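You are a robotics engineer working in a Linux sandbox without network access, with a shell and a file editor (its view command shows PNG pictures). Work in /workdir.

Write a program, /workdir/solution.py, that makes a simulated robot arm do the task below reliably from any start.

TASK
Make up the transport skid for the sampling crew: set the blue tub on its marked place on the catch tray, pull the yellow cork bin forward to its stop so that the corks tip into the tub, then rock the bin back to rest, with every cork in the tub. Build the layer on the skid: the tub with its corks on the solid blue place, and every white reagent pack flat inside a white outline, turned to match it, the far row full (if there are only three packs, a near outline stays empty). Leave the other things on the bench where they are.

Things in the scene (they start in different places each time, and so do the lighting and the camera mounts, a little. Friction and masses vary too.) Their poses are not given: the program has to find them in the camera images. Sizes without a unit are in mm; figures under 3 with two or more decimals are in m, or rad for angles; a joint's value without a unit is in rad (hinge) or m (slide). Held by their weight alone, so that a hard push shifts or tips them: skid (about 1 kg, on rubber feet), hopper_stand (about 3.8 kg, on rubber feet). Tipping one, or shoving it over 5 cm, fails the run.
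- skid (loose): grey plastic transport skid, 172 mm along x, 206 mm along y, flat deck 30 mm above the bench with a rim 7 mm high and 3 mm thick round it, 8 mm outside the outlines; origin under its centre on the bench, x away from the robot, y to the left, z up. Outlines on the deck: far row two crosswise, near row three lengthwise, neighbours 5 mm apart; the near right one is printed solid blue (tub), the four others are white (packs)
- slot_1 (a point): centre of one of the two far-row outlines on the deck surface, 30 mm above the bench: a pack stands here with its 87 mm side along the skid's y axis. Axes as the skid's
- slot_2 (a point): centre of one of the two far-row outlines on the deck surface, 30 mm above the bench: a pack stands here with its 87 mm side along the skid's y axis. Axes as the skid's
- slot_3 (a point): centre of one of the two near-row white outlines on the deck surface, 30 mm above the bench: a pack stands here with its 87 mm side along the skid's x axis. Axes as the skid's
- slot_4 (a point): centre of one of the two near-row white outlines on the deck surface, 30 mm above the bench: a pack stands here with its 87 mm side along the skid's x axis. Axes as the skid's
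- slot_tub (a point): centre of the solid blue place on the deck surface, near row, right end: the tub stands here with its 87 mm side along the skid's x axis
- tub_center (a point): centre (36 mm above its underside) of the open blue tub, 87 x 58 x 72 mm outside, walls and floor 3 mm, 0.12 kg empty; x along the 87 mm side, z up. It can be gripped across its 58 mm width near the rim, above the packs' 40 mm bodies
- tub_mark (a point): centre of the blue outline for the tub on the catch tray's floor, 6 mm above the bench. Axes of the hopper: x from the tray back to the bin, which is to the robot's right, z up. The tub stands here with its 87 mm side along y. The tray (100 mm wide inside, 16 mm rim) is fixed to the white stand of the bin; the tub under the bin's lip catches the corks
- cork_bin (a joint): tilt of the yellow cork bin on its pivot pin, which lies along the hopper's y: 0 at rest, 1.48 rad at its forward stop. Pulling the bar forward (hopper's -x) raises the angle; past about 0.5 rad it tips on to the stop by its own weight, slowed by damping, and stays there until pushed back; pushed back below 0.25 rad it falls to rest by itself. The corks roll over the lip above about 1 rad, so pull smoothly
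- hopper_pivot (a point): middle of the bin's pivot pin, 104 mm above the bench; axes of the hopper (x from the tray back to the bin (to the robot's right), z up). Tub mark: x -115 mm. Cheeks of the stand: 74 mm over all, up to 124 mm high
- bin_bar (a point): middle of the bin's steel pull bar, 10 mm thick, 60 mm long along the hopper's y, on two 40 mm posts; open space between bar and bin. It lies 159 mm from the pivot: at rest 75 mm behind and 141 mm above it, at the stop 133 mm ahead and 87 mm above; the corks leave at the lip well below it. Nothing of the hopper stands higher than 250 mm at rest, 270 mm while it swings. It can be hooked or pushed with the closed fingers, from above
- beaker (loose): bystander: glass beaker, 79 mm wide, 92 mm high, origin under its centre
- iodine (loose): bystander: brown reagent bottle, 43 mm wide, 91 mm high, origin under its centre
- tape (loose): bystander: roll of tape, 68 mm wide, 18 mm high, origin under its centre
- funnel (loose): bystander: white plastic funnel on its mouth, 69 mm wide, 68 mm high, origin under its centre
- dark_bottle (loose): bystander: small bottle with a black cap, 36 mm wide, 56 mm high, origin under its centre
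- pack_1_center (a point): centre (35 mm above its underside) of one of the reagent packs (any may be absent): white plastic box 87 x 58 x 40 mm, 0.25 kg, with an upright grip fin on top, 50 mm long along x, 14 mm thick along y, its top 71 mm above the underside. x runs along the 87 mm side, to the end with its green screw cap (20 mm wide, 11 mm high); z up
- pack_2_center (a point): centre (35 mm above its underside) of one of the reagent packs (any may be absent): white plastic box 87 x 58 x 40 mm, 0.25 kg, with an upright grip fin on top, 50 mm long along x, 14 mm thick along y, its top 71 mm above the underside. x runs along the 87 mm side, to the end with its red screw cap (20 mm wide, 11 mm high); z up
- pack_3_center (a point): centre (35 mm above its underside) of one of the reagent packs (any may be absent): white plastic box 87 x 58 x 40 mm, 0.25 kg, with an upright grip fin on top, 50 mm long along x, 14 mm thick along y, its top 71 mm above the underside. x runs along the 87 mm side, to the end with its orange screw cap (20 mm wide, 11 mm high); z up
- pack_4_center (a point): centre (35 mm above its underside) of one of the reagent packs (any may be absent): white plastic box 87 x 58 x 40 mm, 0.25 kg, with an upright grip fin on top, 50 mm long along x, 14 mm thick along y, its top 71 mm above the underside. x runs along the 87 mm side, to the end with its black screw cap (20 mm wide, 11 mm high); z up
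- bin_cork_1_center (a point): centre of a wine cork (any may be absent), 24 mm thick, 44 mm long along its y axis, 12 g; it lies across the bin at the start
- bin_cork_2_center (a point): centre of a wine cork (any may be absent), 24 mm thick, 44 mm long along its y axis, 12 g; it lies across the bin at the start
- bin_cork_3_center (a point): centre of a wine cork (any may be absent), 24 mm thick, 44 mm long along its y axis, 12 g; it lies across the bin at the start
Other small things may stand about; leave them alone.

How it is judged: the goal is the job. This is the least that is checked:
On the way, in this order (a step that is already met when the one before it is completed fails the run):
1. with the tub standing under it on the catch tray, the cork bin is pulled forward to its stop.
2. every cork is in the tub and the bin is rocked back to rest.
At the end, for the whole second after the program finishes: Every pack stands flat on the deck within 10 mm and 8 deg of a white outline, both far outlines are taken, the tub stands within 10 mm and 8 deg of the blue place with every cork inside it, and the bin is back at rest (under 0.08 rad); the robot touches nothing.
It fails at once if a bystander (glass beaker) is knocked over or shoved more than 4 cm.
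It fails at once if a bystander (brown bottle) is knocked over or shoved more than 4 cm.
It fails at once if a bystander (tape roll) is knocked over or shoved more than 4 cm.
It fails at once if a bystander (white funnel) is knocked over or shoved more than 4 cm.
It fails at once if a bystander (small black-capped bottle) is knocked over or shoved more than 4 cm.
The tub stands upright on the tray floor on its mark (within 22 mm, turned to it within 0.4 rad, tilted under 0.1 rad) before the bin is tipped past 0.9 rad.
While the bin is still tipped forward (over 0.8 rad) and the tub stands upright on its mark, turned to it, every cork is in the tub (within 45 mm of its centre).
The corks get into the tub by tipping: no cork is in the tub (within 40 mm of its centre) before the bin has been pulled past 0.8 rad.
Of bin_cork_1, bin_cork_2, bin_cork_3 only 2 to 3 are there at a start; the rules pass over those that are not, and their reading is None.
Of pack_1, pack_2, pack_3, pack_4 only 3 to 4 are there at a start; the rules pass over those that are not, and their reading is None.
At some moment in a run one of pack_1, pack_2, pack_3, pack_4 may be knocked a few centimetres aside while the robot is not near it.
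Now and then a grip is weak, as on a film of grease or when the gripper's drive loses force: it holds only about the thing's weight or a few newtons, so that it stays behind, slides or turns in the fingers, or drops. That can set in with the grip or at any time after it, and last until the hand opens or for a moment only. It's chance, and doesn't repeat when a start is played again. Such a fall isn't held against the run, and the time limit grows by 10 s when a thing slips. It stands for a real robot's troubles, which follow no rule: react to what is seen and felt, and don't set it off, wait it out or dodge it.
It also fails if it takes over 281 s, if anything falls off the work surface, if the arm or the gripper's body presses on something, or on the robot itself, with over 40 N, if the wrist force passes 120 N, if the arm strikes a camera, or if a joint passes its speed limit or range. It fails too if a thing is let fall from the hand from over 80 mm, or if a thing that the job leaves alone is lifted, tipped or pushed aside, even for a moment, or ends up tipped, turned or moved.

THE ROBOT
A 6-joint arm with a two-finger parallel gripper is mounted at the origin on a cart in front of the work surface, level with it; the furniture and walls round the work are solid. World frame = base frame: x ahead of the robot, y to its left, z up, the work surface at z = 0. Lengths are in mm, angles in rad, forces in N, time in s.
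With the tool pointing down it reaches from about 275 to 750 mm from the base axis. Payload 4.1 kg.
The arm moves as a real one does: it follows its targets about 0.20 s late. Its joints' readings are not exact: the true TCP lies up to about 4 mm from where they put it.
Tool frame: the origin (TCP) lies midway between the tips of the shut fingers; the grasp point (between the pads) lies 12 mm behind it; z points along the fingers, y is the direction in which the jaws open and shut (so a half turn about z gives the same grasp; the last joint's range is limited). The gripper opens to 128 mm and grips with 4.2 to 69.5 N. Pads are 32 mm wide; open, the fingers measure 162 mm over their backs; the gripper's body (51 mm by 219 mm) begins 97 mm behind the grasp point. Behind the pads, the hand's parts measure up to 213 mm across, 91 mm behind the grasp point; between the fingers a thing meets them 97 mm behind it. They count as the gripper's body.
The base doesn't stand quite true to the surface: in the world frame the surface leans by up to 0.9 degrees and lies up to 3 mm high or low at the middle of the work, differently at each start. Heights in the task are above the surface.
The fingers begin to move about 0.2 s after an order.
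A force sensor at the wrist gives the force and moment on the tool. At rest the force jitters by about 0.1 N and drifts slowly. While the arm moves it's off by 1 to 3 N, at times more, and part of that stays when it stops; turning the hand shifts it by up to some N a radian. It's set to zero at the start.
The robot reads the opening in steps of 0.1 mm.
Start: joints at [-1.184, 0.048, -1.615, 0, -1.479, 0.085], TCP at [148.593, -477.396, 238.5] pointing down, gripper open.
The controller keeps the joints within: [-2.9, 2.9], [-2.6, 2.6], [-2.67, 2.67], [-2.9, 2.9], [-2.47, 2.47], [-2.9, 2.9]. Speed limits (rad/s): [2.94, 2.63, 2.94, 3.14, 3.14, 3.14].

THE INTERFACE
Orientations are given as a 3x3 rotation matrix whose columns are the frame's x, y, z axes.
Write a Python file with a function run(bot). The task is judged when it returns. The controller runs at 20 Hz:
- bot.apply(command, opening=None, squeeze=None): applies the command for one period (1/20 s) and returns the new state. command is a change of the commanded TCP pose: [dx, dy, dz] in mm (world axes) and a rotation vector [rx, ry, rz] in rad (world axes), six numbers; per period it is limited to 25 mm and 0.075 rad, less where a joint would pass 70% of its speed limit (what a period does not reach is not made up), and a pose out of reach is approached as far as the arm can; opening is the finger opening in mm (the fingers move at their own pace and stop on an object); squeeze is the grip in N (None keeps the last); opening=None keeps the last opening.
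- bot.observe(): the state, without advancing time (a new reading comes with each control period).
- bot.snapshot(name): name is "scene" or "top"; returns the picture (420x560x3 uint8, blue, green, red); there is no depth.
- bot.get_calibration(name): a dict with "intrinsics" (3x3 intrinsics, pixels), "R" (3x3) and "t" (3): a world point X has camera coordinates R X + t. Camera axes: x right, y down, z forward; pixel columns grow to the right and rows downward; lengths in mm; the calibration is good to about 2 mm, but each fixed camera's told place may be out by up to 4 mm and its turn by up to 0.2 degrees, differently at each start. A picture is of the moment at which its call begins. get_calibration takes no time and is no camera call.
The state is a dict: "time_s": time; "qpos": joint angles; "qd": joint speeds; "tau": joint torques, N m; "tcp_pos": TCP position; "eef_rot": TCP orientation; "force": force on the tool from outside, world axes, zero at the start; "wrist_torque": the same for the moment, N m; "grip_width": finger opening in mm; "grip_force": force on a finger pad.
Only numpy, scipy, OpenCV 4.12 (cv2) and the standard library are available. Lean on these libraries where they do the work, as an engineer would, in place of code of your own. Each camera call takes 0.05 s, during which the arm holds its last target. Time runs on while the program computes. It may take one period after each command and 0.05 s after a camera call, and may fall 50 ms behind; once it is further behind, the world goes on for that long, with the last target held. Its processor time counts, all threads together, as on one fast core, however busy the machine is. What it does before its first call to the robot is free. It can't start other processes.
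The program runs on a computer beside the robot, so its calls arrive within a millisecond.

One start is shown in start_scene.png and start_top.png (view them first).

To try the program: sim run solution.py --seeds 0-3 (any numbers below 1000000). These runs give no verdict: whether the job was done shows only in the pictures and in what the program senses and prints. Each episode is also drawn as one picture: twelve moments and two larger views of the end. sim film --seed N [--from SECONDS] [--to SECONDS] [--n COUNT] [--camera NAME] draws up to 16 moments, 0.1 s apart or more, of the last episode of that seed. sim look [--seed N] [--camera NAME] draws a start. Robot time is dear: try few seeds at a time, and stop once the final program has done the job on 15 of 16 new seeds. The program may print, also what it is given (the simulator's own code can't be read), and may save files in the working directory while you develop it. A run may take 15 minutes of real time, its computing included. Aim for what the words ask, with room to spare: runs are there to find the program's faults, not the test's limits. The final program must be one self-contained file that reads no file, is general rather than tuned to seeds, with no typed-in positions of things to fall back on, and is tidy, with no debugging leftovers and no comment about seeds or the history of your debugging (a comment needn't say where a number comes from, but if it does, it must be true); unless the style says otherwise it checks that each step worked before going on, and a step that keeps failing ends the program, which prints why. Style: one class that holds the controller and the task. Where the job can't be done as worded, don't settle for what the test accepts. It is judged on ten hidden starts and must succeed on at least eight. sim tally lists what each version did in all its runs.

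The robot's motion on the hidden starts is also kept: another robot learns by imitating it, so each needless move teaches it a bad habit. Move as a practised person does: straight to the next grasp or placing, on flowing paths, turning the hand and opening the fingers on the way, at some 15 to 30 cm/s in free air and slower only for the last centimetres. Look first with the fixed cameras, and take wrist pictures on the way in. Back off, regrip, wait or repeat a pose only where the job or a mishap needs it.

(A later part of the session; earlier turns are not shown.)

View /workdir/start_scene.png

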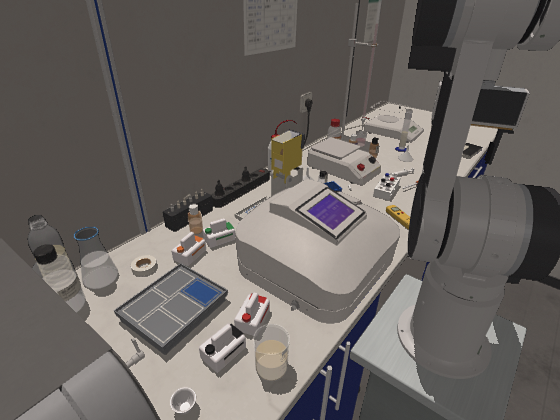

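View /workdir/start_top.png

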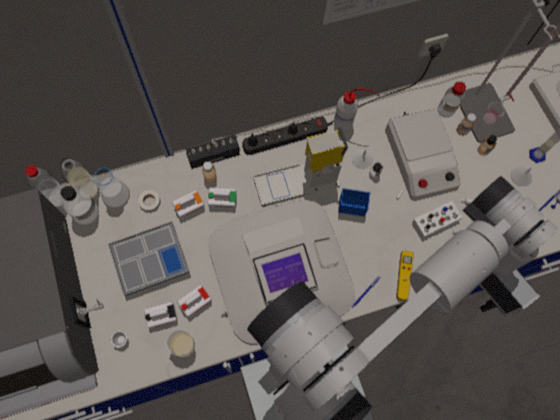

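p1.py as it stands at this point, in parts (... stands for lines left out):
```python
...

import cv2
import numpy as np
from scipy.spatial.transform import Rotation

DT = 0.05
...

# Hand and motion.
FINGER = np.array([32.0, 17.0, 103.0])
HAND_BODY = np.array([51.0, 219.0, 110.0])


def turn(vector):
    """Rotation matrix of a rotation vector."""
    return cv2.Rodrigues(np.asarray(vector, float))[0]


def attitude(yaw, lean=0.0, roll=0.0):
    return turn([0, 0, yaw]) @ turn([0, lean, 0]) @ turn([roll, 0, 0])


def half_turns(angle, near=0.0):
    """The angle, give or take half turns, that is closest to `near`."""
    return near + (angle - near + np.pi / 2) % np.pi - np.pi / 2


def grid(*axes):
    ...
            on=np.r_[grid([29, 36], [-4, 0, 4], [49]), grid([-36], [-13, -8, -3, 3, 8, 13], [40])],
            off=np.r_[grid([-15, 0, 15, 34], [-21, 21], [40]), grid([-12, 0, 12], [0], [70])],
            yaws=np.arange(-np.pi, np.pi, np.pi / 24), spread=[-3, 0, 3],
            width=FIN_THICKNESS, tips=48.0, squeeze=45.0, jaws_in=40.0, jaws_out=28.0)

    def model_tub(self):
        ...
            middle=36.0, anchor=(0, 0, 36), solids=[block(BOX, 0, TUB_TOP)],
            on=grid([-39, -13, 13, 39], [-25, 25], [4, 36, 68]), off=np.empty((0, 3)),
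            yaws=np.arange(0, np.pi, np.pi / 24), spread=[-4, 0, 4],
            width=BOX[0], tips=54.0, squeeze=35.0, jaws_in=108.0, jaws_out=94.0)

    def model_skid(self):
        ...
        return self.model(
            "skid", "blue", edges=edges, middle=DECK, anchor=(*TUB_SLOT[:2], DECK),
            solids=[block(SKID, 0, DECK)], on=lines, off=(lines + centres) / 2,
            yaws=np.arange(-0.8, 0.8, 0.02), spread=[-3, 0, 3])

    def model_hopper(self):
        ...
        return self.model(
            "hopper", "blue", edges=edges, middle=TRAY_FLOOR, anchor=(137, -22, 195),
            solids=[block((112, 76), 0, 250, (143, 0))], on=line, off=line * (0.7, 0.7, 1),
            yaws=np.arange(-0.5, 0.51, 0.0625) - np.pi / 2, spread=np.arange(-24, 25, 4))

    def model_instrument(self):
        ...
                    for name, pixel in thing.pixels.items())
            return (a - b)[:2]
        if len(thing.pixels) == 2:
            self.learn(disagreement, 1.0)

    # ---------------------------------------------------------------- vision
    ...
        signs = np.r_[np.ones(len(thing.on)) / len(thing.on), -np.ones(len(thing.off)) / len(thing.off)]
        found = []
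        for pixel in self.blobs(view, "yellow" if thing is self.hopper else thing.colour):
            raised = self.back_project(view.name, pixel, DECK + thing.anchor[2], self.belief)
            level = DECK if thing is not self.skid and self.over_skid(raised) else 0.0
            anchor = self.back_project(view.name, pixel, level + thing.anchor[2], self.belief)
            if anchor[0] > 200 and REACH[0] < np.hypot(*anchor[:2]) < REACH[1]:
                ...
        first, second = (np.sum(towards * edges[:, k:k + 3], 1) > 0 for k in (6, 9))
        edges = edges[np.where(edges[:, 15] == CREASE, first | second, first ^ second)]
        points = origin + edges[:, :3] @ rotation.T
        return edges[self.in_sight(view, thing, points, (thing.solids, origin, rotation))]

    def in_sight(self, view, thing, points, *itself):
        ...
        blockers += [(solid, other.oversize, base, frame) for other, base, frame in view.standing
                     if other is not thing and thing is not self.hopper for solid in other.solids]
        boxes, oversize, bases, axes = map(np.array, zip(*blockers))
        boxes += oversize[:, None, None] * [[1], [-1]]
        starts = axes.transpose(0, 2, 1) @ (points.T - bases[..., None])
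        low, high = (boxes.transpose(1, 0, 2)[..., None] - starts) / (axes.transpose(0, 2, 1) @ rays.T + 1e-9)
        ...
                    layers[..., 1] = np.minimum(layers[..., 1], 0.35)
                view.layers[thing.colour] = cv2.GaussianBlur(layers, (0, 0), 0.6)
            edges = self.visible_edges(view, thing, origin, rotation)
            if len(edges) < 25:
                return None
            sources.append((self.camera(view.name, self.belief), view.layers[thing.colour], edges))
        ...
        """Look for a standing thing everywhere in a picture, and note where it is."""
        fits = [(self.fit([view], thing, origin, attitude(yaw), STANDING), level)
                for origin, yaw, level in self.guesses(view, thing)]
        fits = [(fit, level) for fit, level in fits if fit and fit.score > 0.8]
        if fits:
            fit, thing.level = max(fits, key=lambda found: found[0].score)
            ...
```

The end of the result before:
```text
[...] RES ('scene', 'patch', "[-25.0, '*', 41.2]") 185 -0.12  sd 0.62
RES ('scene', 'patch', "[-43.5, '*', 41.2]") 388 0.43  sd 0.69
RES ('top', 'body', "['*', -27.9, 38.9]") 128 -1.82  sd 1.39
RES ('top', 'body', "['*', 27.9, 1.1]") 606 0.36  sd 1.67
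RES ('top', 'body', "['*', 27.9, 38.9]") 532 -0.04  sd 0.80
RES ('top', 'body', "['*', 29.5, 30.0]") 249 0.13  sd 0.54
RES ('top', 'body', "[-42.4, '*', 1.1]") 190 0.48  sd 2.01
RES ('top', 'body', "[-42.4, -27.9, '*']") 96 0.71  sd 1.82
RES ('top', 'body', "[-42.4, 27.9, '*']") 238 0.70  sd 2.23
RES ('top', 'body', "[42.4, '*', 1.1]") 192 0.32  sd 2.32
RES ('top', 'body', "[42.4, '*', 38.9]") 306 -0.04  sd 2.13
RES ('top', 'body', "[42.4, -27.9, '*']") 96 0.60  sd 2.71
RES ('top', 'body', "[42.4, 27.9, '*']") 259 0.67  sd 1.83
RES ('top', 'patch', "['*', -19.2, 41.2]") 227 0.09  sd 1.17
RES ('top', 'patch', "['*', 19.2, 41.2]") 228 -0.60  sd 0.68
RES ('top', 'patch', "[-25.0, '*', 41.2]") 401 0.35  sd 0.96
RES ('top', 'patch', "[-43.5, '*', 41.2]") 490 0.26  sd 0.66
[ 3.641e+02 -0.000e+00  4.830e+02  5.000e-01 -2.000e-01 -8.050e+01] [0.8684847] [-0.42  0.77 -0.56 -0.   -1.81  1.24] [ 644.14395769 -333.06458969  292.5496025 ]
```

```bash
cd /workdir; cat > ed.py <<'E'
class Ed:
    def __init__(s,f): s.f=f; s.s=open(f).read()
    def rep(s,a,b):
        assert a in s.s,a
        s.s=s.s.replace(a,b)
    def between(s,a,b,new):
        i=s.s.index(a); s.s=s.s[:i]+new+s.s[s.s.index(b,i):]
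    def save(s,f=None): open(f or s.f,'w').write(s.s)
E
cat > p2.py <<'E'

    def first_look(self):
        """Find everything, and line up the two cameras on what both of them see."""
        top, scene = self.look("top"), self.look("scene")
        screens = self.blobs(scene, "purple")
        if not screens:
            raise RuntimeError("cannot see the instrument that the hand must keep clear of")
        self.instrument.pixels = {"scene": screens[0]}
        for thing in (self.skid, self.hopper, self.tub):
            if not self.search(top, thing) and not self.search(self.look("top"), thing):
                raise RuntimeError(f"cannot find the {thing.name}")
        self.packs = [pack for pack in self.packs if self.search(top, pack) or self.search(scene, pack)]
        if len(self.packs) < 3:
            raise RuntimeError("cannot find three packs")
        top.standing = scene.standing = self.standing()
        for thing in [self.skid, self.tub] + self.packs:
            self.confirm([top, scene], thing)
            self.match_cameras(thing)

    def track(self, things):
        """Bring things' poses up to date; returns those that neither camera shows."""
        for step, name in ((self.confirm_in, "scene"), (self.confirm_in, "top"),
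                           (self.search, "top"), (self.search, "scene")):
            if things:
                view = self.look(name)
                things = [thing for thing in things if not step(view, thing)]
        return things

    def confirm_in(self, view, thing):
        return self.confirm([view], thing)

    def bin_angle(self):
        """The tilt at which the bin's near side best covers the yellow in the scene picture."""
        view = self.look("scene")
        angles = np.arange(-0.2, BIN_STOP + 0.2, 0.02)
        swings = self.axes(self.hopper) @ Rotation.from_euler("y", -angles[:, None]).as_matrix()
        side = grid(np.linspace(-24, 70, 9), [-26, 26], np.linspace(40, 136, 9))
        pivot = self.position(self.hopper) + self.axes(self.hopper) @ PIVOT
        pixels = project(self.camera("scene", self.belief), pivot + side @ swings.transpose(0, 2, 1))
        cover = self.colour_match(sample(view.image, pixels), "yellow").mean(1)
        return angles[cover >= 0.9 * cover.max()].mean()

    # ---------------------------------------------------------------- motion

    @staticmethod
    def hand_axes(state):
        """The hand's axes, with z pointing from the finger tips to the wrist."""
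        return state["eef_rot"] * (1, -1, -1)

    def step(self):
        """One control period: command a moving average of the lead pose, which rounds corners."""
        self.recent.append(self.lead.copy())
        pose = SMOOTHING @ np.array(self.recent)
        spin = Rotation.from_matrix(attitude(*pose[3:]) @ attitude(*self.sent[3:]).T).as_rotvec()
        self.state = self.bot.apply(np.r_[pose[:3] - self.sent[:3], spin], self.opening, self.squeeze)
        self.sent = pose
        self.forces.append(self.state["force"])

    def halt(self):
        """Stop where the hand is now."""
        self.lead = np.r_[self.state["tcp_pos"], self.sent[3:]]
        self.recent.extend([self.lead.copy()] * len(SMOOTHING))
        self.step()

    def dropped(self):
        return bool(self.grip) and self.state["grip_width"] < self.grip.thing.width - 6

    def glide(self, goal, speed, guard=BUMP):
        """Lead the hand to a pose without stopping there.

        False if the load is lost on the way or, with the hand halted, if the force changes by
        more than `guard`.
        """
        start = self.lead
        time = max(np.linalg.norm((goal - start)[:3]) / speed, np.abs(goal - start)[3:].max() / TURN_SPEED)
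        for self.lead in np.linspace(start, goal, max(round(time / DT), 1) + 1)[1:]:
            if not self.guarded_step(guard):
                return False
        return True

    def guarded_step(self, guard):
        self.step()
        if np.linalg.norm(self.forces[-1] - np.median(self.forces, axis=0)) > guard:
            self.halt()
            return False
        return not self.dropped()

    def arrive(self, guard=BUMP):
        """Let the commanded pose catch up with the lead."""
        while not np.allclose(self.sent, self.lead, atol=1e-6):
            if not self.guarded_step(guard) and not self.dropped():
                return False
        return not self.dropped()

    def pause(self, time):
        for _ in range(round(time / DT)):
            self.step()

    def rise(self, height):
        self.glide(self.lead + raised(height), LIFT_SPEED, np.inf)

    def obstacles(self, but=None):
        """Every solid box on the bench, as corners, origins and axes."""
        return map(np.array, zip(*[(solid, origin, axes) for thing, origin, axes in self.standing()
                                   if thing is not but for solid in thing.solids]))

    def clearance(self, pose, thing):
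        """Distance from the gripper's body at a pose to the nearest other thing."""
        points = pose[:3] + BODY_POINTS @ attitude(*pose[3:]).T
        boxes, origins, axes = self.obstacles(but=thing)
        local = (points - origins[:, None]) @ axes
        return np.maximum(boxes[:, :1] - local, local - boxes[:, 1:]).max(2).min()

    def safe_heights(self, poses):
        """Lowest TCP heights at which the hand and its load pass over everything."""
        half = (max(self.opening, self.state["grip_width"]) / 2 + FINGER[1]) * np.array([-1, 0, 1])
        lowest = [grid([-16, 16], half, [0]), BODY_POINTS[BODY_POINTS[:, 2] == FINGER[2]]]
        if self.grip:
            underside = grid([-44, 0, 44], [-29, 29], [-self.grip.thing.middle])
            lowest.append(self.in_hand(self.belief) + underside @ self.grip.axes.T)
        arms = np.vstack(lowest) @ Rotation.from_euler("ZYX", poses[:, 3:]).as_matrix().transpose(0, 2, 1)
        x, y = (poses[:, None, :2] + arms[..., :2]).transpose(2, 0, 1)
        tops = np.full(x.shape, CLUTTER)
        for box, origin, axes in zip(*self.obstacles()):
            if origin[2] + box[1, 2] > CLUTTER:
                u, v = ((x - origin[0]) * axes[0, k] + (y - origin[1]) * axes[1, k] - box[:, k].mean() for k in (0, 1))
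                reach = (box[1] - box[0]) / 2 + MARGIN
                over = (np.abs(u) < reach[0]) & (np.abs(v) < reach[1])
                tops[over] = np.maximum(tops[over], origin[2] + box[1, 2])
        return (tops - arms[..., 2]).max(1) + MARGIN

    def route(self, goal):
        """A short, low arc over the obstacles, from above the lead pose to above the goal."""
        share = np.linspace(0, 1, 25)
        line = self.lead + share[:, None] * (goal - self.lead)
        sideways = np.sin(np.pi * share)[:, None] * np.r_[np.cross(UP, (goal - self.lead)[:3]), 0, 0, 0]
        routes = line + np.linspace(-0.24, 0.24, 9)[:, None, None] * sideways
        routes[..., 2] = self.safe_heights(routes.reshape(-1, 6)).reshape(routes.shape[:2])
        routes[:, [0, -1], 2] = np.maximum(routes[:, [0, -1], 2], line[[0, -1], 2])
        for heights in routes[..., 2]:      # bridge the hollows
            crests = np.sort(ConvexHull(np.r_[np.c_[share, heights], [[0, 0], [1, 0]]]).vertices)[:-2]
            heights[:] = np.interp(share, share[crests], heights[crests])
        radii = np.linalg.norm(routes[..., :2], axis=2)
        cramped = np.abs(radii - np.clip(radii, REACH[0] + 70, REACH[1] - 70)).sum(1)
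        length = np.linalg.norm(np.diff(routes[..., :3], axis=1), axis=2).sum(1)
        return routes[np.argmin(length + 3 * routes[..., 2].max(1) + cramped)]

    def travel(self, goal, opening=None):
        """Rise and cross to above a pose, turning the hand and setting the fingers on the way."""
        route = self.route(goal)
        if not self.glide(route[0], LIFT_SPEED, np.inf):
            return False
        if opening is not None:
            self.opening = opening
        moves = np.diff(route, axis=0)
        times = np.r_[0, np.cumsum(np.maximum(np.linalg.norm(moves[:, :3], axis=1) / SPEED,
                                              np.abs(moves[:, 3:]).max(1) / TURN_SPEED))]
        for time in np.linspace(0, times[-1], int(times[-1] / DT) + 2)[1:]:
            self.lead = np.array([np.interp(time, times, column) for column in route.T])
            if not self.guarded_step(BUMP):
                return False
        return True

    def wrist_yaw(self, yaw, point):
        """Of the yaws that give the same grasp, the nearest one that the last joint allows."""
        nearest = half_turns(yaw, self.lead[3])
        bearing = np.arctan2(point[1], point[0])
        return nearest if abs(nearest - bearing) < WRIST_RANGE else half_turns(yaw, bearing)

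    # ---------------------------------------------------------------- picking and placing

    def grasp_pose(self, thing, lean):
        origin, axes = self.position(thing), self.axes(thing)
        across = thing.yaw + thing.jaws_yaw
        yaw = self.wrist_yaw(across, origin)
        hand = axes @ attitude(thing.jaws_yaw + yaw - across, lean)
        height = thing.tips + FINGER[0] / 4 * abs(np.sin(lean))
        return pose_of(origin + axes[:, 2] * height, hand, yaw)

    def pick(self, thing):
        """Grip a thing, leaning the hand if its body needs the room; False if that fails."""
        lean = max(LEANS, key=lambda lean: min(self.clearance(self.grasp_pose(thing, lean), thing), 14)
                   - 5 * abs(lean))
        expected = self.grasp_pose(thing, lean)
        if not self.travel(expected, thing.jaws_in):
            return False
        self.glide(self.lead - raised(12), APPROACH_SPEED)
        self.track([thing])
        grasp = self.grasp_pose(thing, lean)
        if np.linalg.norm((grasp - expected)[:3]) > 8 or abs((grasp - expected)[3]) > 0.15:
            return False
        if not (self.glide(grasp + raised(32), LIFT_SPEED) and self.glide(grasp, APPROACH_SPEED, KNOCK)
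                and self.arrive(KNOCK)):
            return False
        self.opening, self.squeeze = 0.0, thing.squeeze
        self.pause(0.35)
        for _ in range(15):
            width = self.state["grip_width"]
            self.step()
            if abs(width - self.state["grip_width"]) < 0.15:
                break
        if abs(self.state["grip_width"] - thing.width) > 3:
            self.let_go(thing.jaws_in)
            return False
        self.grip = SimpleNamespace(thing=thing, state=self.state, axes=attitude(*grasp[3:]).T @ self.axes(thing))
        self.belief[SLIP] = 0
        self.doubt_grip((1.2, 0.6, 0.7))
        return True

    def let_go(self, opening):
        self.grip, self.opening = None, opening
        self.pause(0.25)

    def doubt_grip(self, spread):
        """Allow the thing to lie this far from where it is believed to be in the hand."""
        self.covariance[SLIP, :] = self.covariance[:, SLIP] = 0
        self.covariance[SLIP, SLIP] = np.diag(np.square(spread))

    def in_hand(self, belief):
        """The held thing's middle in the hand's axes; the jaws have centred it."""
        offset = (self.position(self.grip.thing, belief) + self.axes(self.grip.thing)[:, 2] * self.grip.thing.middle
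                  - self.grip.state["tcp_pos"])
        return offset @ self.hand_axes(self.grip.state) * (1, 0, 1) + belief[SLIP]

    def held(self, state, belief):
        """Middle, origin and axes of the held thing."""
        hand = self.hand_axes(state)
        middle, axes = state["tcp_pos"] + hand @ self.in_hand(belief), hand @ self.grip.axes
        return SimpleNamespace(middle=middle, origin=middle - axes[:, 2] * self.grip.thing.middle, axes=axes)

    def check_grip(self):
        """See how the thing lies in the hand, also if it has slid or turned; False if unseen."""
        thing, view = self.grip.thing, self.look("scene")
        held, hand = self.held(view.state, self.belief), self.hand_axes(view.state)
        freedom = (20, 20, 0.01, *(0.005 + 0.1 * np.abs(self.grip.axes[1])))
        pads = view.state["tcp_pos"] + hand[:, 2] * 10
        best = None
        for sag, swing in SLIPS:
            swung = turn(hand[:, 1] * swing)
            fit = self.fit([view], thing, pads + swung @ (held.origin - pads) - UP * sag, swung @ held.axes, freedom)
            if fit and (not best or fit.score > best.score):
                best = fit
            if best and best.support > thing.certain:
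                break
        if not best:
            return False
        if np.linalg.norm(best.rotation[:, 2] - held.axes[:, 2]) > 0.06:
            self.grip.axes = hand.T @ best.rotation
            self.doubt_grip(LOOSE)

        def misfit(belief):
            return project(self.camera("scene", belief), self.held(view.state, belief).middle) - best.pixels["scene"]
        if not self.learn(misfit, 0.3):
            self.doubt_grip(LOOSE)
            return self.learn(misfit, 0.3)
        return True

    def target(self, place, belief=None):
        """Origin and yaw of a thing that stands on a place."""
        base, (x, y, yaw), level = place
        origin = self.position(base) + self.axes(base) @ (x, y, 0)
        origin[2] = self.bench(origin, self.belief) + level
        return origin, base.yaw + yaw

    def placing_pose(self, place):
        """The hand pose that stands the held thing flat on a place."""
        origin, yaw = self.target(place)
        across = self.wrist_yaw(yaw + self.grip.thing.jaws_yaw, origin)
        hands = [attitude(yaw + flip) @ self.grip.axes.T for flip in (0, np.pi)]
        hand = max(hands, key=lambda hand: hand[:, 1] @ attitude(across)[:, 1])
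        return pose_of(origin + UP * self.grip.thing.middle - hand @ self.in_hand(self.belief), hand, across)

    def touch_down(self, place, start):
        """Lower the thing until it stands; False if it meets something at the wrong height."""
        def gap(belief):
            origin = self.held(self.state, belief).origin
            return origin[2] - self.bench(origin, belief) - place[2]
        pose = self.placing_pose(place)
        if (self.glide(pose + raised(start), APPROACH_SPEED, KNOCK)
                and self.glide(pose - raised(20), TOUCH_SPEED, TOUCH)) or self.dropped():
            return False
        return self.learn(gap, 0.6)

    def put(self, place):
        """Carry the held thing to a place and stand it there; False if it is lost on the way."""
        thing = self.grip.thing
        for attempt in range(ATTEMPTS):
            if self.travel(self.placing_pose(place)) and self.line_up(place) and self.touch_down(place, 14):
                break
            if self.dropped():
                return False
            self.doubt_grip(LOOSE)
        else:
            raise RuntimeError(f"the {thing.name} keeps meeting something on the way to its place")
        if np.linalg.norm(self.placing_pose(place)[:2] - self.state["tcp_pos"][:2]) > NUDGE[place[0].name]:
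            self.rise(4)
            self.pause(0.2)
            self.touch_down(place, 6)
        held = self.held(self.state, self.belief)
        thing.pixels = {"scene": project(self.camera("scene", self.belief), held.middle)}
        thing.yaw, thing.tilt, thing.level = np.arctan2(held.axes[1, 0], held.axes[0, 0]), (0.0, 0.0), place[2]
        self.let_go(thing.jaws_out)
        return True

    def line_up(self, place):
        """Sink to just above the neighbours, check the grip on the way and correct for it."""
        height = self.lead[2] - self.placing_pose(place)[2]
        self.glide(self.lead - raised(min(30, height - ABOVE_NEIGHBOURS - 6)), 50)
        if self.dropped():
            return False
        self.check_grip()
        return self.glide(self.placing_pose(place) + raised(ABOVE_NEIGHBOURS), APPROACH_SPEED)

    def stands_on(self, thing, place):
        origin, yaw = self.target(place)
        return (np.linalg.norm(self.position(thing) - origin) < IN_PLACE[place[0].name]
                and abs(half_turns(thing.yaw - yaw)) < 0.09 and not any(thing.tilt))

    def bring(self, thing, place):
        """Move a thing to a place, trying again until it is seen to stand there."""
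        for _ in range(2 * ATTEMPTS):
            if not self.pick(thing):
                continue
            if not self.put(place):
                print(f"the {thing.name} slipped from the fingers")
                self.arrive()
                self.let_go(thing.jaws_in)
            self.rise(30)
            self.track([thing])
            if self.stands_on(thing, place):
                return
        raise RuntimeError(f"could not get the {thing.name} to its place")

    # ---------------------------------------------------------------- the cork bin

    def at_hopper(self, x, z, yaw):
        """Hand pose with the TCP at (x, z) from the pivot."""
        point = self.position(self.hopper) + self.axes(self.hopper) @ (PIVOT + (x, 0, z))
        return np.r_[point, yaw, 0, 0]

    def pull_bin(self, yaw):
        """Hook the shut fingers behind the bar and draw it along its arc until the bin tips."""
        def behind_bar(tilt, gap=0.0):
            angle = BAR_REST + tilt
            return self.at_hopper(FINGER[0] / 2 + 5 + gap - BAR_RADIUS * np.sin(angle),
                                  BAR_RADIUS * np.cos(angle) - 13 + 8 * tilt, yaw)
        if self.travel(behind_bar(0, 14), 0.0) and self.glide(behind_bar(0, 14), APPROACH_SPEED):
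            self.glide(behind_bar(0), APPROACH_SPEED / 2)
            all(self.glide(behind_bar(tilt), BIN_SPEED) for tilt in np.arange(0.1, 1.01, 0.1))

    def rock_bin_back(self, yaw):
        """Push bar and lid back with the fingers' edge, on an arc that widens and yields."""
        def before_bar(angle, radius):
            return self.at_hopper(-FINGER[0] / 2 - radius * np.sin(angle), radius * np.cos(angle), yaw)
        start = before_bar(1.25, 158)
        if not (self.glide(start + raised(65), SPEED) and self.glide(start, APPROACH_SPEED * 1.5)):
            return
        free, give = np.median(self.forces, axis=0), 0.0
        for angle, radius in np.linspace((1.22, 148), (-0.28, 154), 42):
            if np.linalg.norm(self.state["force"] - free) > KNOCK:
                give += 0.5
            if not self.glide(before_bar(angle, radius + give), SPEED, 2 * BUMP):
                return
        self.pause(0.15)

    def tip_corks(self):
        """Pull the bin to its stop over the tub, let the corks roll out and rock it back."""
        yaw = self.wrist_yaw(self.hopper.yaw, self.position(self.hopper))
        for _ in range(ATTEMPTS):
            self.pull_bin(yaw)
            self.glide(self.at_hopper(-130, 135, yaw), BIN_SPEED)
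            if self.wait_for_bin(lambda angle: angle > BIN_STOP - 0.15):
                break
        else:
            raise RuntimeError("the cork bin does not come forward to its stop")
        for _ in range(ATTEMPTS):
            self.rock_bin_back(yaw)
            self.glide(self.at_hopper(5, 180, yaw), LIFT_SPEED, np.inf)
            self.glide(self.at_hopper(-60, 180, yaw), LIFT_SPEED, np.inf)
            if self.wait_for_bin(lambda angle: angle < 0.15):
                return
            self.glide(self.at_hopper(-150, 180, yaw), SPEED)
        raise RuntimeError("the cork bin does not go back to rest")

    def wait_for_bin(self, reached):
        for _ in range(12):
            if reached(self.bin_angle()):
                return True
            self.pause(0.15)
        return False

    # ---------------------------------------------------------------- the job

    def lay_packs(self):
        """Bring every pack that is not on its outline there, the nearest first, far row first."""
        for _ in range(len(self.packs) + 2 * ATTEMPTS):
            astray = [pack for pack in self.packs if not (pack.slot and self.stands_on(pack, self.on_skid(pack.slot)))]
            if not astray:
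                return
            pack = min(astray, key=lambda pack: np.linalg.norm(self.position(pack) - self.lead[:3]))
            taken = [other.slot for other in self.packs]
            pack.slot = pack.slot or next(slot for slot in FAR_SLOTS + NEAR_SLOTS if slot not in taken)
            self.bring(pack, self.on_skid(pack.slot))
            self.track([other for other in self.packs if other is not pack])
        raise RuntimeError("the packs do not stay on their outlines")

    def on_skid(self, slot):
        return self.skid, slot, DECK

    def work(self):
        self.first_look()
        self.lay_packs()
        self.bring(self.tub, (self.hopper, (0.0, 0.0, np.pi / 2), TRAY_FLOOR))
        self.tip_corks()
        self.track(self.packs)
        self.lay_packs()
        self.bring(self.tub, self.on_skid(TUB_SLOT))
        self.rise(50)
        self.arrive()
        self.track(self.packs)
        self.lay_packs()


def run(bot):
    try:
        SkidJob(bot).work()
    except RuntimeError as reason:
        print("stopped:", reason)
E
python3 - <<'E'
from ed import Ed
e=Ed('p1.py'); e.s+=open('p2.py').read()
e.rep("#INIT\n",'''        self.lead = self.sent = pose_of(self.state["tcp_pos"], self.hand_axes(self.state))
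        self.recent = deque([self.lead] * len(SMOOTHING), maxlen=len(SMOOTHING))
        self.forces = deque([self.state["force"]], maxlen=13)
        self.opening, self.squeeze = self.state["grip_width"], None
''')
e.rep("#DEBUGFIT\n","")
e.rep("from scipy.spatial.tr","from scipy.spatial import ConvexHull\nfrom scipy.spatial.tr")
e.rep("HAND_BODY = np.array([51.0, 219.0, 110.0])\n",'''HAND_BODY = np.array([51.0, 219.0, 110.0])
BODY_POINTS = np.array([(x, y, z) for x in (-26, 26) for y in np.linspace(-110, 110, 7) for z in (103, 160, 213)])
WRIST_RANGE = 2.6
LEANS = (0.0, 0.12, -0.12, 0.24, -0.24, 0.36, -0.36)
SPEED, LIFT_SPEED, BIN_SPEED, APPROACH_SPEED, TOUCH_SPEED = 280.0, 180.0, 110.0, 80.0, 22.0
TURN_SPEED = 1.3
SMOOTHING = np.array([1, 2, 3, 3, 3, 3, 2, 1]) / 18
TOUCH, KNOCK, BUMP = 3.0, 7.0, 14.0         # changes of force, N
CLUTTER, MARGIN = 95.0, 20.0                # height of the loose things about; room kept in passing
ABOVE_NEIGHBOURS = PACK_CAP + 6
SLIPS = [(0, 0), (9, 0), (0, 0.25), (0, -0.25), (16, 0), (9, 0.25), (9, -0.25), (5, 0.5), (5, -0.5)]
LOOSE = (6.0, 0.6, 8.0)
NUDGE = {"skid": 2.0, "hopper": 5.0}
IN_PLACE = {"skid": 6.0, "hopper": 10.0}
ATTEMPTS = 3
''')
e.rep("def half_turns(",'''def pose_of(point, axes, near=0.0):
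    """The hand pose with these axes whose yaw is closest to `near`."""
    yaw, lean, roll = Rotation.from_matrix(axes).as_euler("ZYX")
    return np.r_[point, near + (yaw - near + np.pi) % (2 * np.pi) - np.pi, lean, roll]


def raised(height):
    return np.array([0, 0, height, 0, 0, 0], float)


def half_turns(''')
e.rep("raised = self.back_project","on_deck = self.back_project"); e.rep("over_skid(raised)","over_skid(on_deck)")
e.rep("boxes += oversize[:, None, None] * [[1], [-1]]","boxes += np.c_[oversize, oversize, np.minimum(oversize, 5)][:, None] * [[1], [-1]]")
e.rep('''        return edges[self.in_sight(view, thing, points, (thing.solids, origin, rotation))]''','''        seen = self.in_sight(view, thing, points, (thing.solids, origin, rotation))
        return edges[seen] if seen.mean() > 0.25 else None''')
e.rep("if len(edges) < 25:","if edges is None:")
e.rep("self.learn(disagreement, 1.0)","self.learn(disagreement, 0.6 if thing is self.skid else 2.0)")
e.rep("fit and fit.score > 0.8","fit and fit.support > thing.certain - 0.15")
e.rep("width=FIN_THICKNESS, tips","certain=0.68, jaws_yaw=0.0, width=FIN_THICKNESS, tips")
e.rep("width=BOX[0], tips","certain=0.93, jaws_yaw=np.pi / 2, width=BOX[0], tips")
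e.rep("0.8, 0.02), spread=[-3, 0, 3]","0.8, 0.02), spread=[-3, 0, 3], certain=0.7")
e.rep("spread=np.arange(-24, 25, 4)","spread=np.arange(-24, 25, 4), certain=0.8")
e.save('solution.py')
E
cat > hooks.py <<'E'

# ---- development hooks
import pickle,os,time as _t
def run(bot):
    np.set_printoptions(precision=1,suppress=True,linewidth=200)
    L=[];S=[];V=[]; j=SkidJob(bot)
    def log(*a): L.append('%.2f '%j.bot.observe()['time_s']+' '.join(str(x) for x in a))
    def wrap(name,after):
        f=getattr(j,name)
        def g(*a,**k):
            r=f(*a,**k); after(r,*a); return r
        setattr(j,name,g)
    wrap('step',lambda r:S.append((j.sent,j.state)))
    class B:
        def __getattr__(s,n): return getattr(bot,n)
        def snapshot(s,n):
            st=bot.observe(); im=bot.snapshot(n); V.append((n,st,im,j.belief.copy())); return im
    j.bot=B()
    wrap('fit',lambda r,v,t,*a: j.state['time_s']>0 and log('   fit',[x.name for x in v],t.name,r and '%s yaw %.1f tilt %.1f sup %.2f con %.2f'%(r.origin,np.degrees(r.yaw),np.degrees(np.arccos(min(1,r.rotation[2,2]))),r.support,2*(r.score-r.support))))
    l0=j.learn
    def learn(res,*a):
        e=np.atleast_1d(res(j.belief)); r=l0(res,*a)
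        if j.state['time_s']>0 or not r: log('  learn',res.__name__,e,'' if r else 'REJECT','slip',j.belief[SLIP],'plane',j.belief[PLANE]*(1,57,57))
        return r
    j.learn=learn
    wrap('first_look',lambda r:[log(t.name,o,'%.0f'%np.degrees(t.yaw)) for t,o,a in j.standing()])
    wrap('pick',lambda r,t:log('pick',t.name,r or 'FAIL',j.state['tcp_pos'],np.degrees(j.lead[3:]),'w %.1f'%j.state['grip_width'],j.state['force']))
    wrap('put',lambda r,p:log('put',r or 'FAIL'))
    wrap('touch_down',lambda r,p,*a:log(' touch',r or 'FAIL','err',j.state['tcp_pos']-j.placing_pose(p)[:3]))
    wrap('halt',lambda r:log('  halt',j.state['tcp_pos'],j.forces[-2]-np.median(j.forces,axis=0)))
    wrap('bin_angle',lambda r,*a:log('  bin %.2f'%r))
    wrap('stands_on',lambda r,t,p:log('  on',t.name,r or 'FAIL',(j.position(t)-j.target(p)[0])[:2],'%.1f'%np.degrees(half_turns(t.yaw-j.target(p)[1]))))
    try: j.work()
    except Exception as e:
        import traceback; print('stopped:',traceback.format_exc()[-600:])
    j.bot.snapshot('scene'); j.bot.snapshot('top')
    key='%d'%(abs(j.calibration['top']['t'][0])*1000)
    pickle.dump((L,S,V,j.calibration),open('logs/%s.pkl'%key,'wb')); open('logs/%s.txt'%key,'w').write('\n'.join(L)+'\n')
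    print('log',key,'touches',sum(' touch' in l for l in L),'packs',len(j.packs)); [print(l) for l in L if 'FAIL' in l or 'REJECT' in l]
    last={l.split()[2]:l for l in L if '  on ' in l}; print(' | '.join(' '.join(l.split()[2:]) for l in last.values()))
E
mkdir -p logs; cat > dev.sh <<'E'
cat solution.py hooks.py > dev.py; sim run dev.py --seeds $1
E
time sh dev.sh 2; cat logs/*.txt
```

```text
seed 2: ran (81.87 s, 0.97 s of it while the program computed)
  peaks (forces smoothed over 0.04 s; joint_speed as a share of its limit): {'wrist_N': 41.79, 'joint_speed': 0.5}
  printed:
    log 155240 touches 13 packs 4
    25.16   on red pack FAIL [-7.7  0.9] -2.5
    38.56   on orange pack FAIL [-7.8  2.1] 1.1
    58.87   on red pack FAIL [-6.8  2.3] -2.1
    58.87   on black pack FAIL [-11.    8.6] -2.5
    65.37   on red pack FAIL [-7.9  2.3] -3.7
    black pack True [-0.6 0.2] 0.8 | green pack True [-1. 2.8] -4.0 | red pack True [-1.1 -0.6] -1.9 | orange pack True [-4.9 0.9] -1.4 | tub True [ 0.6 -1.2] -0.7
seed 2 drawn, picture: /workdir/pics/film_13_2.png
1 run
0.49 skid [546.9 320.4   1.1] -9
0.49 hopper [ 675.5 -112.1   -1.7] -104
0.49 instrument [332.8 -25.5  -1.7] 0
0.49 tub [683.2 171.    0.3] 114
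0.49 green pack [373.2 245.8   0.3] 67
0.49 red pack [366.4 348.9   1. ] 110
0.49 orange pack [672.6  47.2  -0.6] 95
0.49 black pack [ 514.9 -311.8   -3.4] 97
2.19    fit ['scene'] black pack None
2.24    fit ['top'] black pack [ 514.9 -311.7   -3.4] yaw 96.6 tilt 0.0 sup 0.77 con 0.96
4.44 pick black pack True [ 515.3 -312.5   48.5] [-83.4  20.6  -0. ] w 13.9 [-0.5 -1.3  2.1]
7.94    fit ['scene'] black pack [575.7 261.6 119. ] yaw 82.0 tilt 1.1 sup 0.69 con 0.94
7.94   learn misfit [-1.9 -1.6]  slip [ 0.2 -0.1 -0.2] plane [-2.5  0.3  0.7]
9.49   halt [589.  268.9  89.1] [-3.8 -4.4 12.4]
9.49   learn gap [2.6]  slip [ 0.8 -0.  -0.1] plane [-2.5  0.3  0.9]
9.49  touch True err [ 2.1 -1.3  0.2]
10.54   halt [587.3 269.3  89.1] [-12.3 -14.9  45. ]
10.54   learn gap [0.2]  slip [ 0.8 -0.  -0.1] plane [-2.5  0.3  0.9]
10.54  touch True err [ 0.4 -1.   0.1]
10.79 put True
10.99    fit ['scene'] black pack [586.  269.1  32.3] yaw 82.7 tilt 0.0 sup 0.77 con 0.91
10.99   on black pack True [-0.6  0.5] 1.3
11.04    fit ['scene'] green pack [375.2 245.7   0.7] yaw 67.4 tilt 0.0 sup 0.79 con 1.00
11.04    fit ['scene'] red pack [367.9 349.1   2.4] yaw 110.3 tilt 0.0 sup 0.71 con 0.75
11.04    fit ['scene'] orange pack [675.6  46.2  -0.9] yaw 95.4 tilt 0.0 sup 0.62 con 1.00
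11.04   on black pack True [-0.6  0.5] 1.3
12.15    fit ['scene'] green pack [375.2 245.7   0.7] yaw 67.3 tilt 0.0 sup 0.79 con 1.00
13.45 pick green pack True [375.9 245.5  50. ] [-112.7    0.     0. ] w 13.9 [-1.  -0.2  6.6]
15.45    fit ['scene'] green pack [588.9 355.7 118.6] yaw 80.7 tilt 0.4 sup 0.74 con 0.80
15.45   learn misfit [-0.  -0.3]  slip [-0.2 -0.1 -0.1] plane [-2.5  0.4  0.9]
17.15   halt [600.7 359.   83.1] [-7.1  2.2 19.8]
17.15   learn gap [-0.5]  slip [-0.2 -0.1 -0. ] plane [-2.5  0.3  0.9]
17.15  touch True err [-0.1 -0.3 -0.1]
17.40 put True
17.60    fit ['scene'] green pack [599.7 360.2  33.8] yaw 79.9 tilt 0.0 sup 0.61 con 0.72
17.60   on green pack True [-0.9  0.8] -1.6
17.65    fit ['scene'] red pack [368.2 349.    2.3] yaw 110.2 tilt 0.0 sup 0.71 con 0.75
17.65    fit ['scene'] orange pack [676.   46.1  -0.9] yaw 95.1 tilt 0.0 sup 0.84 con 0.85
17.65    fit ['scene'] black pack [586.2 268.6  32.3] yaw 79.1 tilt 0.0 sup 0.64 con 0.55
17.65   on green pack True [-0.9  0.8] -1.6
17.65   on black pack True [-0.8  0.2] -2.4
18.81    fit ['scene'] red pack [368.2 349.    2.3] yaw 110.1 tilt 0.0 sup 0.71 con 0.75
20.11 pick red pack True [368.7 348.8  51.5] [-69.9   0.    0. ] w 13.9 [-1.3 -0.1  4.8]
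22.06    fit ['scene'] red pack [519.6 328.5 114.5] yaw 168.5 tilt 4.1 sup 0.75 con 1.00
22.06   learn misfit [1.8 0.5]  slip [ 2.6  0.1 -0.4] plane [-2.6  0.3  0.9]
23.66   halt [513.1 323.1  85.1] [-2.1 -0.6  8.4]
23.66   learn gap [2.4]  slip [ 5.4  0.  -2.6] plane [-2.5  0.4  0.9]
23.66  touch True err [ 1.9 -1.6  0. ]
24.71   halt [511.  324.1  84.4] [-6.5 -1.7 24. ]
24.71   learn gap [-0.6]  slip [ 5.   0.  -2.3] plane [-2.5  0.4  0.9]
24.71  touch True err [-0.5 -0.5 -0.3]
24.96 put True
25.16    fit ['scene'] red pack [509.1 324.8  32.7] yaw 168.9 tilt 0.0 sup 0.73 con 0.75
25.16   on red pack FAIL [-7.7  0.9] -2.5
25.51    fit ['scene'] red pack [509.3 325.3  32.7] yaw 169.7 tilt 0.0 sup 0.73 con 0.75
26.76 pick red pack True [509.8 325.   81.7] [-10.3   0.    0. ] w 13.9 [-0.4 -0.5  3.6]
27.71    fit ['scene'] red pack [522.8 325.2 110.7] yaw 171.1 tilt 3.9 sup 0.68 con 1.00
27.71   learn misfit [1.  0.7]  slip [ 4.   0.1 -0.6] plane [-2.5  0.4  0.9]
29.41   halt [513.5 323.4  83.2] [-7.  -1.9 24.8]
29.41   learn gap [0.7]  slip [ 4.7  0.1 -1.2] plane [-2.5  0.4  0.9]
29.41  touch True err [ 0.3 -0.8  0. ]
29.66 put True
29.86    fit ['scene'] red pack [511.2 324.   32.7] yaw 169.6 tilt 0.0 sup 0.70 con 0.75
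29.86   on red pack True [-5.7  0.3] -1.9
29.91    fit ['scene'] green pack [599.6 358.4  33.8] yaw 81.3 tilt 0.0 sup 0.65 con 0.90
29.91    fit ['scene'] orange pack [675.5  43.9  -0.9] yaw 95.4 tilt 0.0 sup 0.87 con 0.76
29.91    fit ['scene'] black pack None
29.96    fit ['top'] black pack None
30.06    fit ['top'] black pack None
30.06    fit ['top'] black pack None
30.06    fit ['top'] black pack None
30.06    fit ['top'] black pack None
30.21    fit ['scene'] black pack None
30.21    fit ['scene'] black pack None
30.21    fit ['scene'] black pack None
30.21    fit ['scene'] black pack None
30.21   on green pack True [-0.7  0.6] -0.2
30.21   on red pack True [-5.7  0.3] -1.9
30.21   on black pack True [-0.8  0.2] -2.4
31.66    fit ['scene'] orange pack [675.3  44.8  -0.9] yaw 95.7 tilt 0.0 sup 0.79 con 0.83
33.01 pick orange pack True [675.8  44.3  51.2] [-84.3  20.6   0. ] w 13.9 [-0.4 -0.4  2. ]
35.41    fit ['scene'] orange pack [542.4 372.7 117.1] yaw 168.6 tilt 4.2 sup 0.85 con 0.86
35.41   learn misfit [1.4 1.9]  slip [3.9 0.2 3.5] plane [-2.5  0.3  0.9]
37.01   halt [522.1 385.8  86.4] [-1.2  0.5  3. ]
37.01   learn gap [2.1]  slip [6.5 0.  2.5] plane [-2.5  0.3  0.9]
37.01  touch True err [ 1.8 -1.   0.1]
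38.11   halt [520.3 386.3  84. ] [-1.4  0.   2.7]
38.11   learn gap [-2.4]  slip [5.  0.1 3.1] plane [-2.5  0.3  0.9]
38.11  touch True err [-1.  -0.2 -1.2]
38.36 put True
38.56    fit ['scene'] orange pack [518.3 388.   33.9] yaw 172.6 tilt 0.0 sup 0.61 con 0.67
38.56   on orange pack FAIL [-7.8  2.1] 1.1
39.21    fit ['scene'] orange pack [518.4 387.3  33.9] yaw 171.0 tilt 0.0 sup 0.66 con 0.72
40.46 pick orange pack True [518.9 387.   82.7] [-9.  0.  0.] w 13.9 [-0.  -0.2  3.9]
41.36    fit ['scene'] orange pack [532.  387.7 110. ] yaw 171.2 tilt 5.3 sup 0.80 con 1.00
41.36   learn misfit [1.  0.9]  slip [ 3.9  0.1 -0.2] plane [-2.4  0.3  0.9]
43.01   halt [523.1 385.6  85.3] [-6.3 -1.2 23.7]
43.01   learn gap [2.1]  slip [ 5.8 -0.  -2. ] plane [-2.5  0.3  0.9]
43.01  touch True err [ 1.4 -1.   0.1]
43.26 put True
43.46    fit ['scene'] orange pack [520.5 386.5  33.9] yaw 169.3 tilt 0.0 sup 0.63 con 0.67
43.46   on orange pack True [-5.6  0.6] -2.2
43.51    fit ['scene'] green pack None
43.51    fit ['scene'] red pack [511.9 324.3  32.8] yaw 169.8 tilt 0.0 sup 0.74 con 0.73
43.51    fit ['scene'] black pack [585.7 266.6  32.3] yaw 81.1 tilt 0.0 sup 0.76 con 0.86
43.56    fit ['top'] green pack None
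43.66    fit ['scene'] green pack None
43.66   on green pack True [-0.7  0.6] -0.2
43.66   on red pack True [-4.9  0.7] -1.6
43.66   on orange pack True [-5.6  0.6] -2.2
43.66   on black pack True [-0.9  0.1] -0.4
44.91    fit ['scene'] tub [684.9 169.3   1.3] yaw 114.9 tilt 0.0 sup 0.99 con 1.00
46.16 pick tub True [685.4 169.   56.6] [24.9  0.   0. ] w 86.9 [-0.7  1.   2.3]
48.51    fit ['scene'] tub [ 681.3 -114.2  105.7] yaw 166.0 tilt 1.5 sup 1.00 con 1.00
48.51   learn misfit [0.3 0.2]  slip [ 0.4 -0.1  0.1] plane [-2.6  0.3  0.9]
50.36   halt [ 678.2 -114.7   59.9] [-5.7 -0.1 21.8]
50.36   learn gap [2.2]  slip [ 0.4 -0.2 -0.8] plane [-2.4  0.4  0.9]
50.36  touch True err [ 0.5 -1.1  0.8]
50.61 put True
50.81    fit ['scene'] tub [ 680.5 -117.     2.9] yaw 165.5 tilt 0.0 sup 0.88 con 0.86
50.81   on tub True [ 2.7 -2.7] -0.9
55.21   bin 1.38
58.76   bin -0.05
58.81    fit ['scene'] green pack [599.1 360.2  33.5] yaw 77.9 tilt 0.0 sup 0.78 con 0.91
58.81    fit ['scene'] red pack [509.8 326.   32.3] yaw 169.4 tilt 0.0 sup 0.83 con 0.75
58.81    fit ['scene'] orange pack [520.5 386.8  33.3] yaw 171.1 tilt 0.0 sup 0.69 con 0.74
58.87    fit ['scene'] black pack [575.4 275.3  32. ] yaw 79.0 tilt 0.0 sup 0.75 con 0.87
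58.87   on green pack True [-1.   2.6] -3.5
58.87   on red pack FAIL [-6.8  2.3] -2.1
58.87   on orange pack True [-5.5  0.9] -0.3
58.87   on black pack FAIL [-11.    8.6] -2.5
60.87    fit ['scene'] black pack [575.5 275.4  32.1] yaw 79.1 tilt 0.0 sup 0.78 con 0.87
62.12 pick black pack True [575.9 275.1  81. ] [79.1  0.   0. ] w 13.9 [-0.2  0.7  1.1]
63.17    fit ['scene'] black pack [585.  268.9 113.2] yaw 81.0 tilt 0.3 sup 0.79 con 0.74
63.17   learn misfit [ 0.1 -0.1]  slip [ 0.2  0.  -0. ] plane [-2.4  0.4  0.9]
64.87   halt [586.6 265.8  80.8] [-6.4  0.1 28.4]
64.87   learn gap [-0.2]  slip [0.2 0.  0. ] plane [-2.4  0.4  0.9]
64.87  touch True err [ 0.1 -0.5 -0.1]
65.12 put True
65.32    fit ['scene'] black pack [584.1 267.3  32. ] yaw 78.2 tilt 0.0 sup 0.62 con 0.74
65.32   on black pack True [-2.4  0.6] -3.3
65.37    fit ['scene'] green pack [599.2 360.4  33.5] yaw 77.4 tilt 0.0 sup 0.79 con 0.91
65.37    fit ['scene'] red pack [508.8 326.   32.3] yaw 167.8 tilt 0.0 sup 0.90 con 0.74
65.37    fit ['scene'] orange pack [520.3 386.8  33.3] yaw 171.6 tilt 0.0 sup 0.67 con 0.75
65.37   on green pack True [-0.9  2.8] -4.1
65.37   on red pack FAIL [-7.9  2.3] -3.7
65.37   on orange pack True [-5.7  0.8] 0.2
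65.37   on black pack True [-2.4  0.6] -3.3
66.82    fit ['scene'] red pack [508.9 326.   32.3] yaw 167.8 tilt 0.0 sup 0.84 con 0.72
68.07 pick red pack True [509.4 325.7  81.5] [167.8   0.    0. ] w 13.9 [-1.1 -0.5  4.6]
69.02    fit ['scene'] red pack [520.8 325.1 110.2] yaw 170.6 tilt 3.3 sup 0.69 con 1.00
69.02   learn misfit [0.7 0.5]  slip [-1.3 -0.3  0.3] plane [-2.3  0.4  0.9]
70.77   halt [516.  322.6  81.2] [-6.4 -7.8 36.7]
70.77   learn gap [0.]  slip [-1.3 -0.3  0.3] plane [-2.3  0.4  0.9]
70.77  touch True err [ 0.1 -0.7  0. ]
71.02 put True
71.22    fit ['scene'] red pack [514.2 321.7  32.5] yaw 167.1 tilt 0.0 sup 0.70 con 0.86
71.22   on red pack True [-2.5 -1.8] -4.4
71.27    fit ['scene'] green pack [599.9 360.4  33.7] yaw 76.4 tilt 0.0 sup 0.72 con 1.00
71.27    fit ['scene'] orange pack [521.2 386.5  33.5] yaw 170.3 tilt 0.0 sup 0.68 con 0.69
71.27    fit ['scene'] black pack None
71.32    fit ['top'] black pack None
71.43    fit ['top'] black pack None
71.43    fit ['top'] black pack None
71.43    fit ['top'] black pack None
71.43    fit ['top'] black pack None
71.57    fit ['scene'] black pack None
71.57    fit ['scene'] black pack None
71.57    fit ['scene'] black pack None
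71.57    fit ['scene'] black pack None
71.57   on green pack True [-0.3  2.9] -5.0
71.57   on red pack True [-2.5 -1.8] -4.4
71.57   on orange pack True [-4.9  0.7] -1.2
71.57   on black pack True [-2.4  0.7] -3.3
73.57    fit ['scene'] tub [ 680.1 -116.3    3.1] yaw 164.4 tilt 0.0 sup 0.79 con 0.75
74.82 pick tub True [ 680.5 -116.7   58.2] [74.4  0.   0. ] w 87.0 [-0.6  0.7  2.3]
77.57    fit ['scene'] tub [516.7 254.  115.6] yaw 171.7 tilt 0.9 sup 1.00 con 1.00
77.57   learn misfit [-0.2  1.3]  slip [-1.  -0.4  0.8] plane [-2.3  0.5  0.8]
79.32   halt [506.8 261.8  85. ] [-5.9 -2.6 34.1]
79.32   learn gap [-0.2]  slip [-1.  -0.4  0.8] plane [-2.3  0.5  0.8]
79.32  touch True err [ 0.1 -0.7 -0.1]
79.57 put True
79.77    fit ['scene'] tub [507.4 260.   31.1] yaw 170.8 tilt 0.0 sup 1.00 con 1.00
79.77   on tub True [ 0.6 -1.2] -0.7
80.47    fit ['scene'] green pack [598.7 360.3  33.4] yaw 77.5 tilt 0.0 sup 0.79 con 0.91
80.47    fit ['scene'] red pack [515.1 322.9  32.1] yaw 169.5 tilt 0.0 sup 0.75 con 0.75
80.47    fit ['scene'] orange pack [520.7 386.7  33.1] yaw 170.1 tilt 0.0 sup 0.70 con 0.70
80.47    fit ['scene'] black pack [585.4 266.6  32. ] yaw 82.3 tilt 0.0 sup 0.70 con 0.84
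80.47   on green pack True [-1.   2.8] -4.0
80.47   on red pack True [-1.1 -0.6] -1.9
80.47   on orange pack True [-4.9  0.9] -1.4
80.47   on black pack True [-0.6  0.2] 0.8

real	3m42.704s
user	0m0.037s
sys	0m0.029s
```

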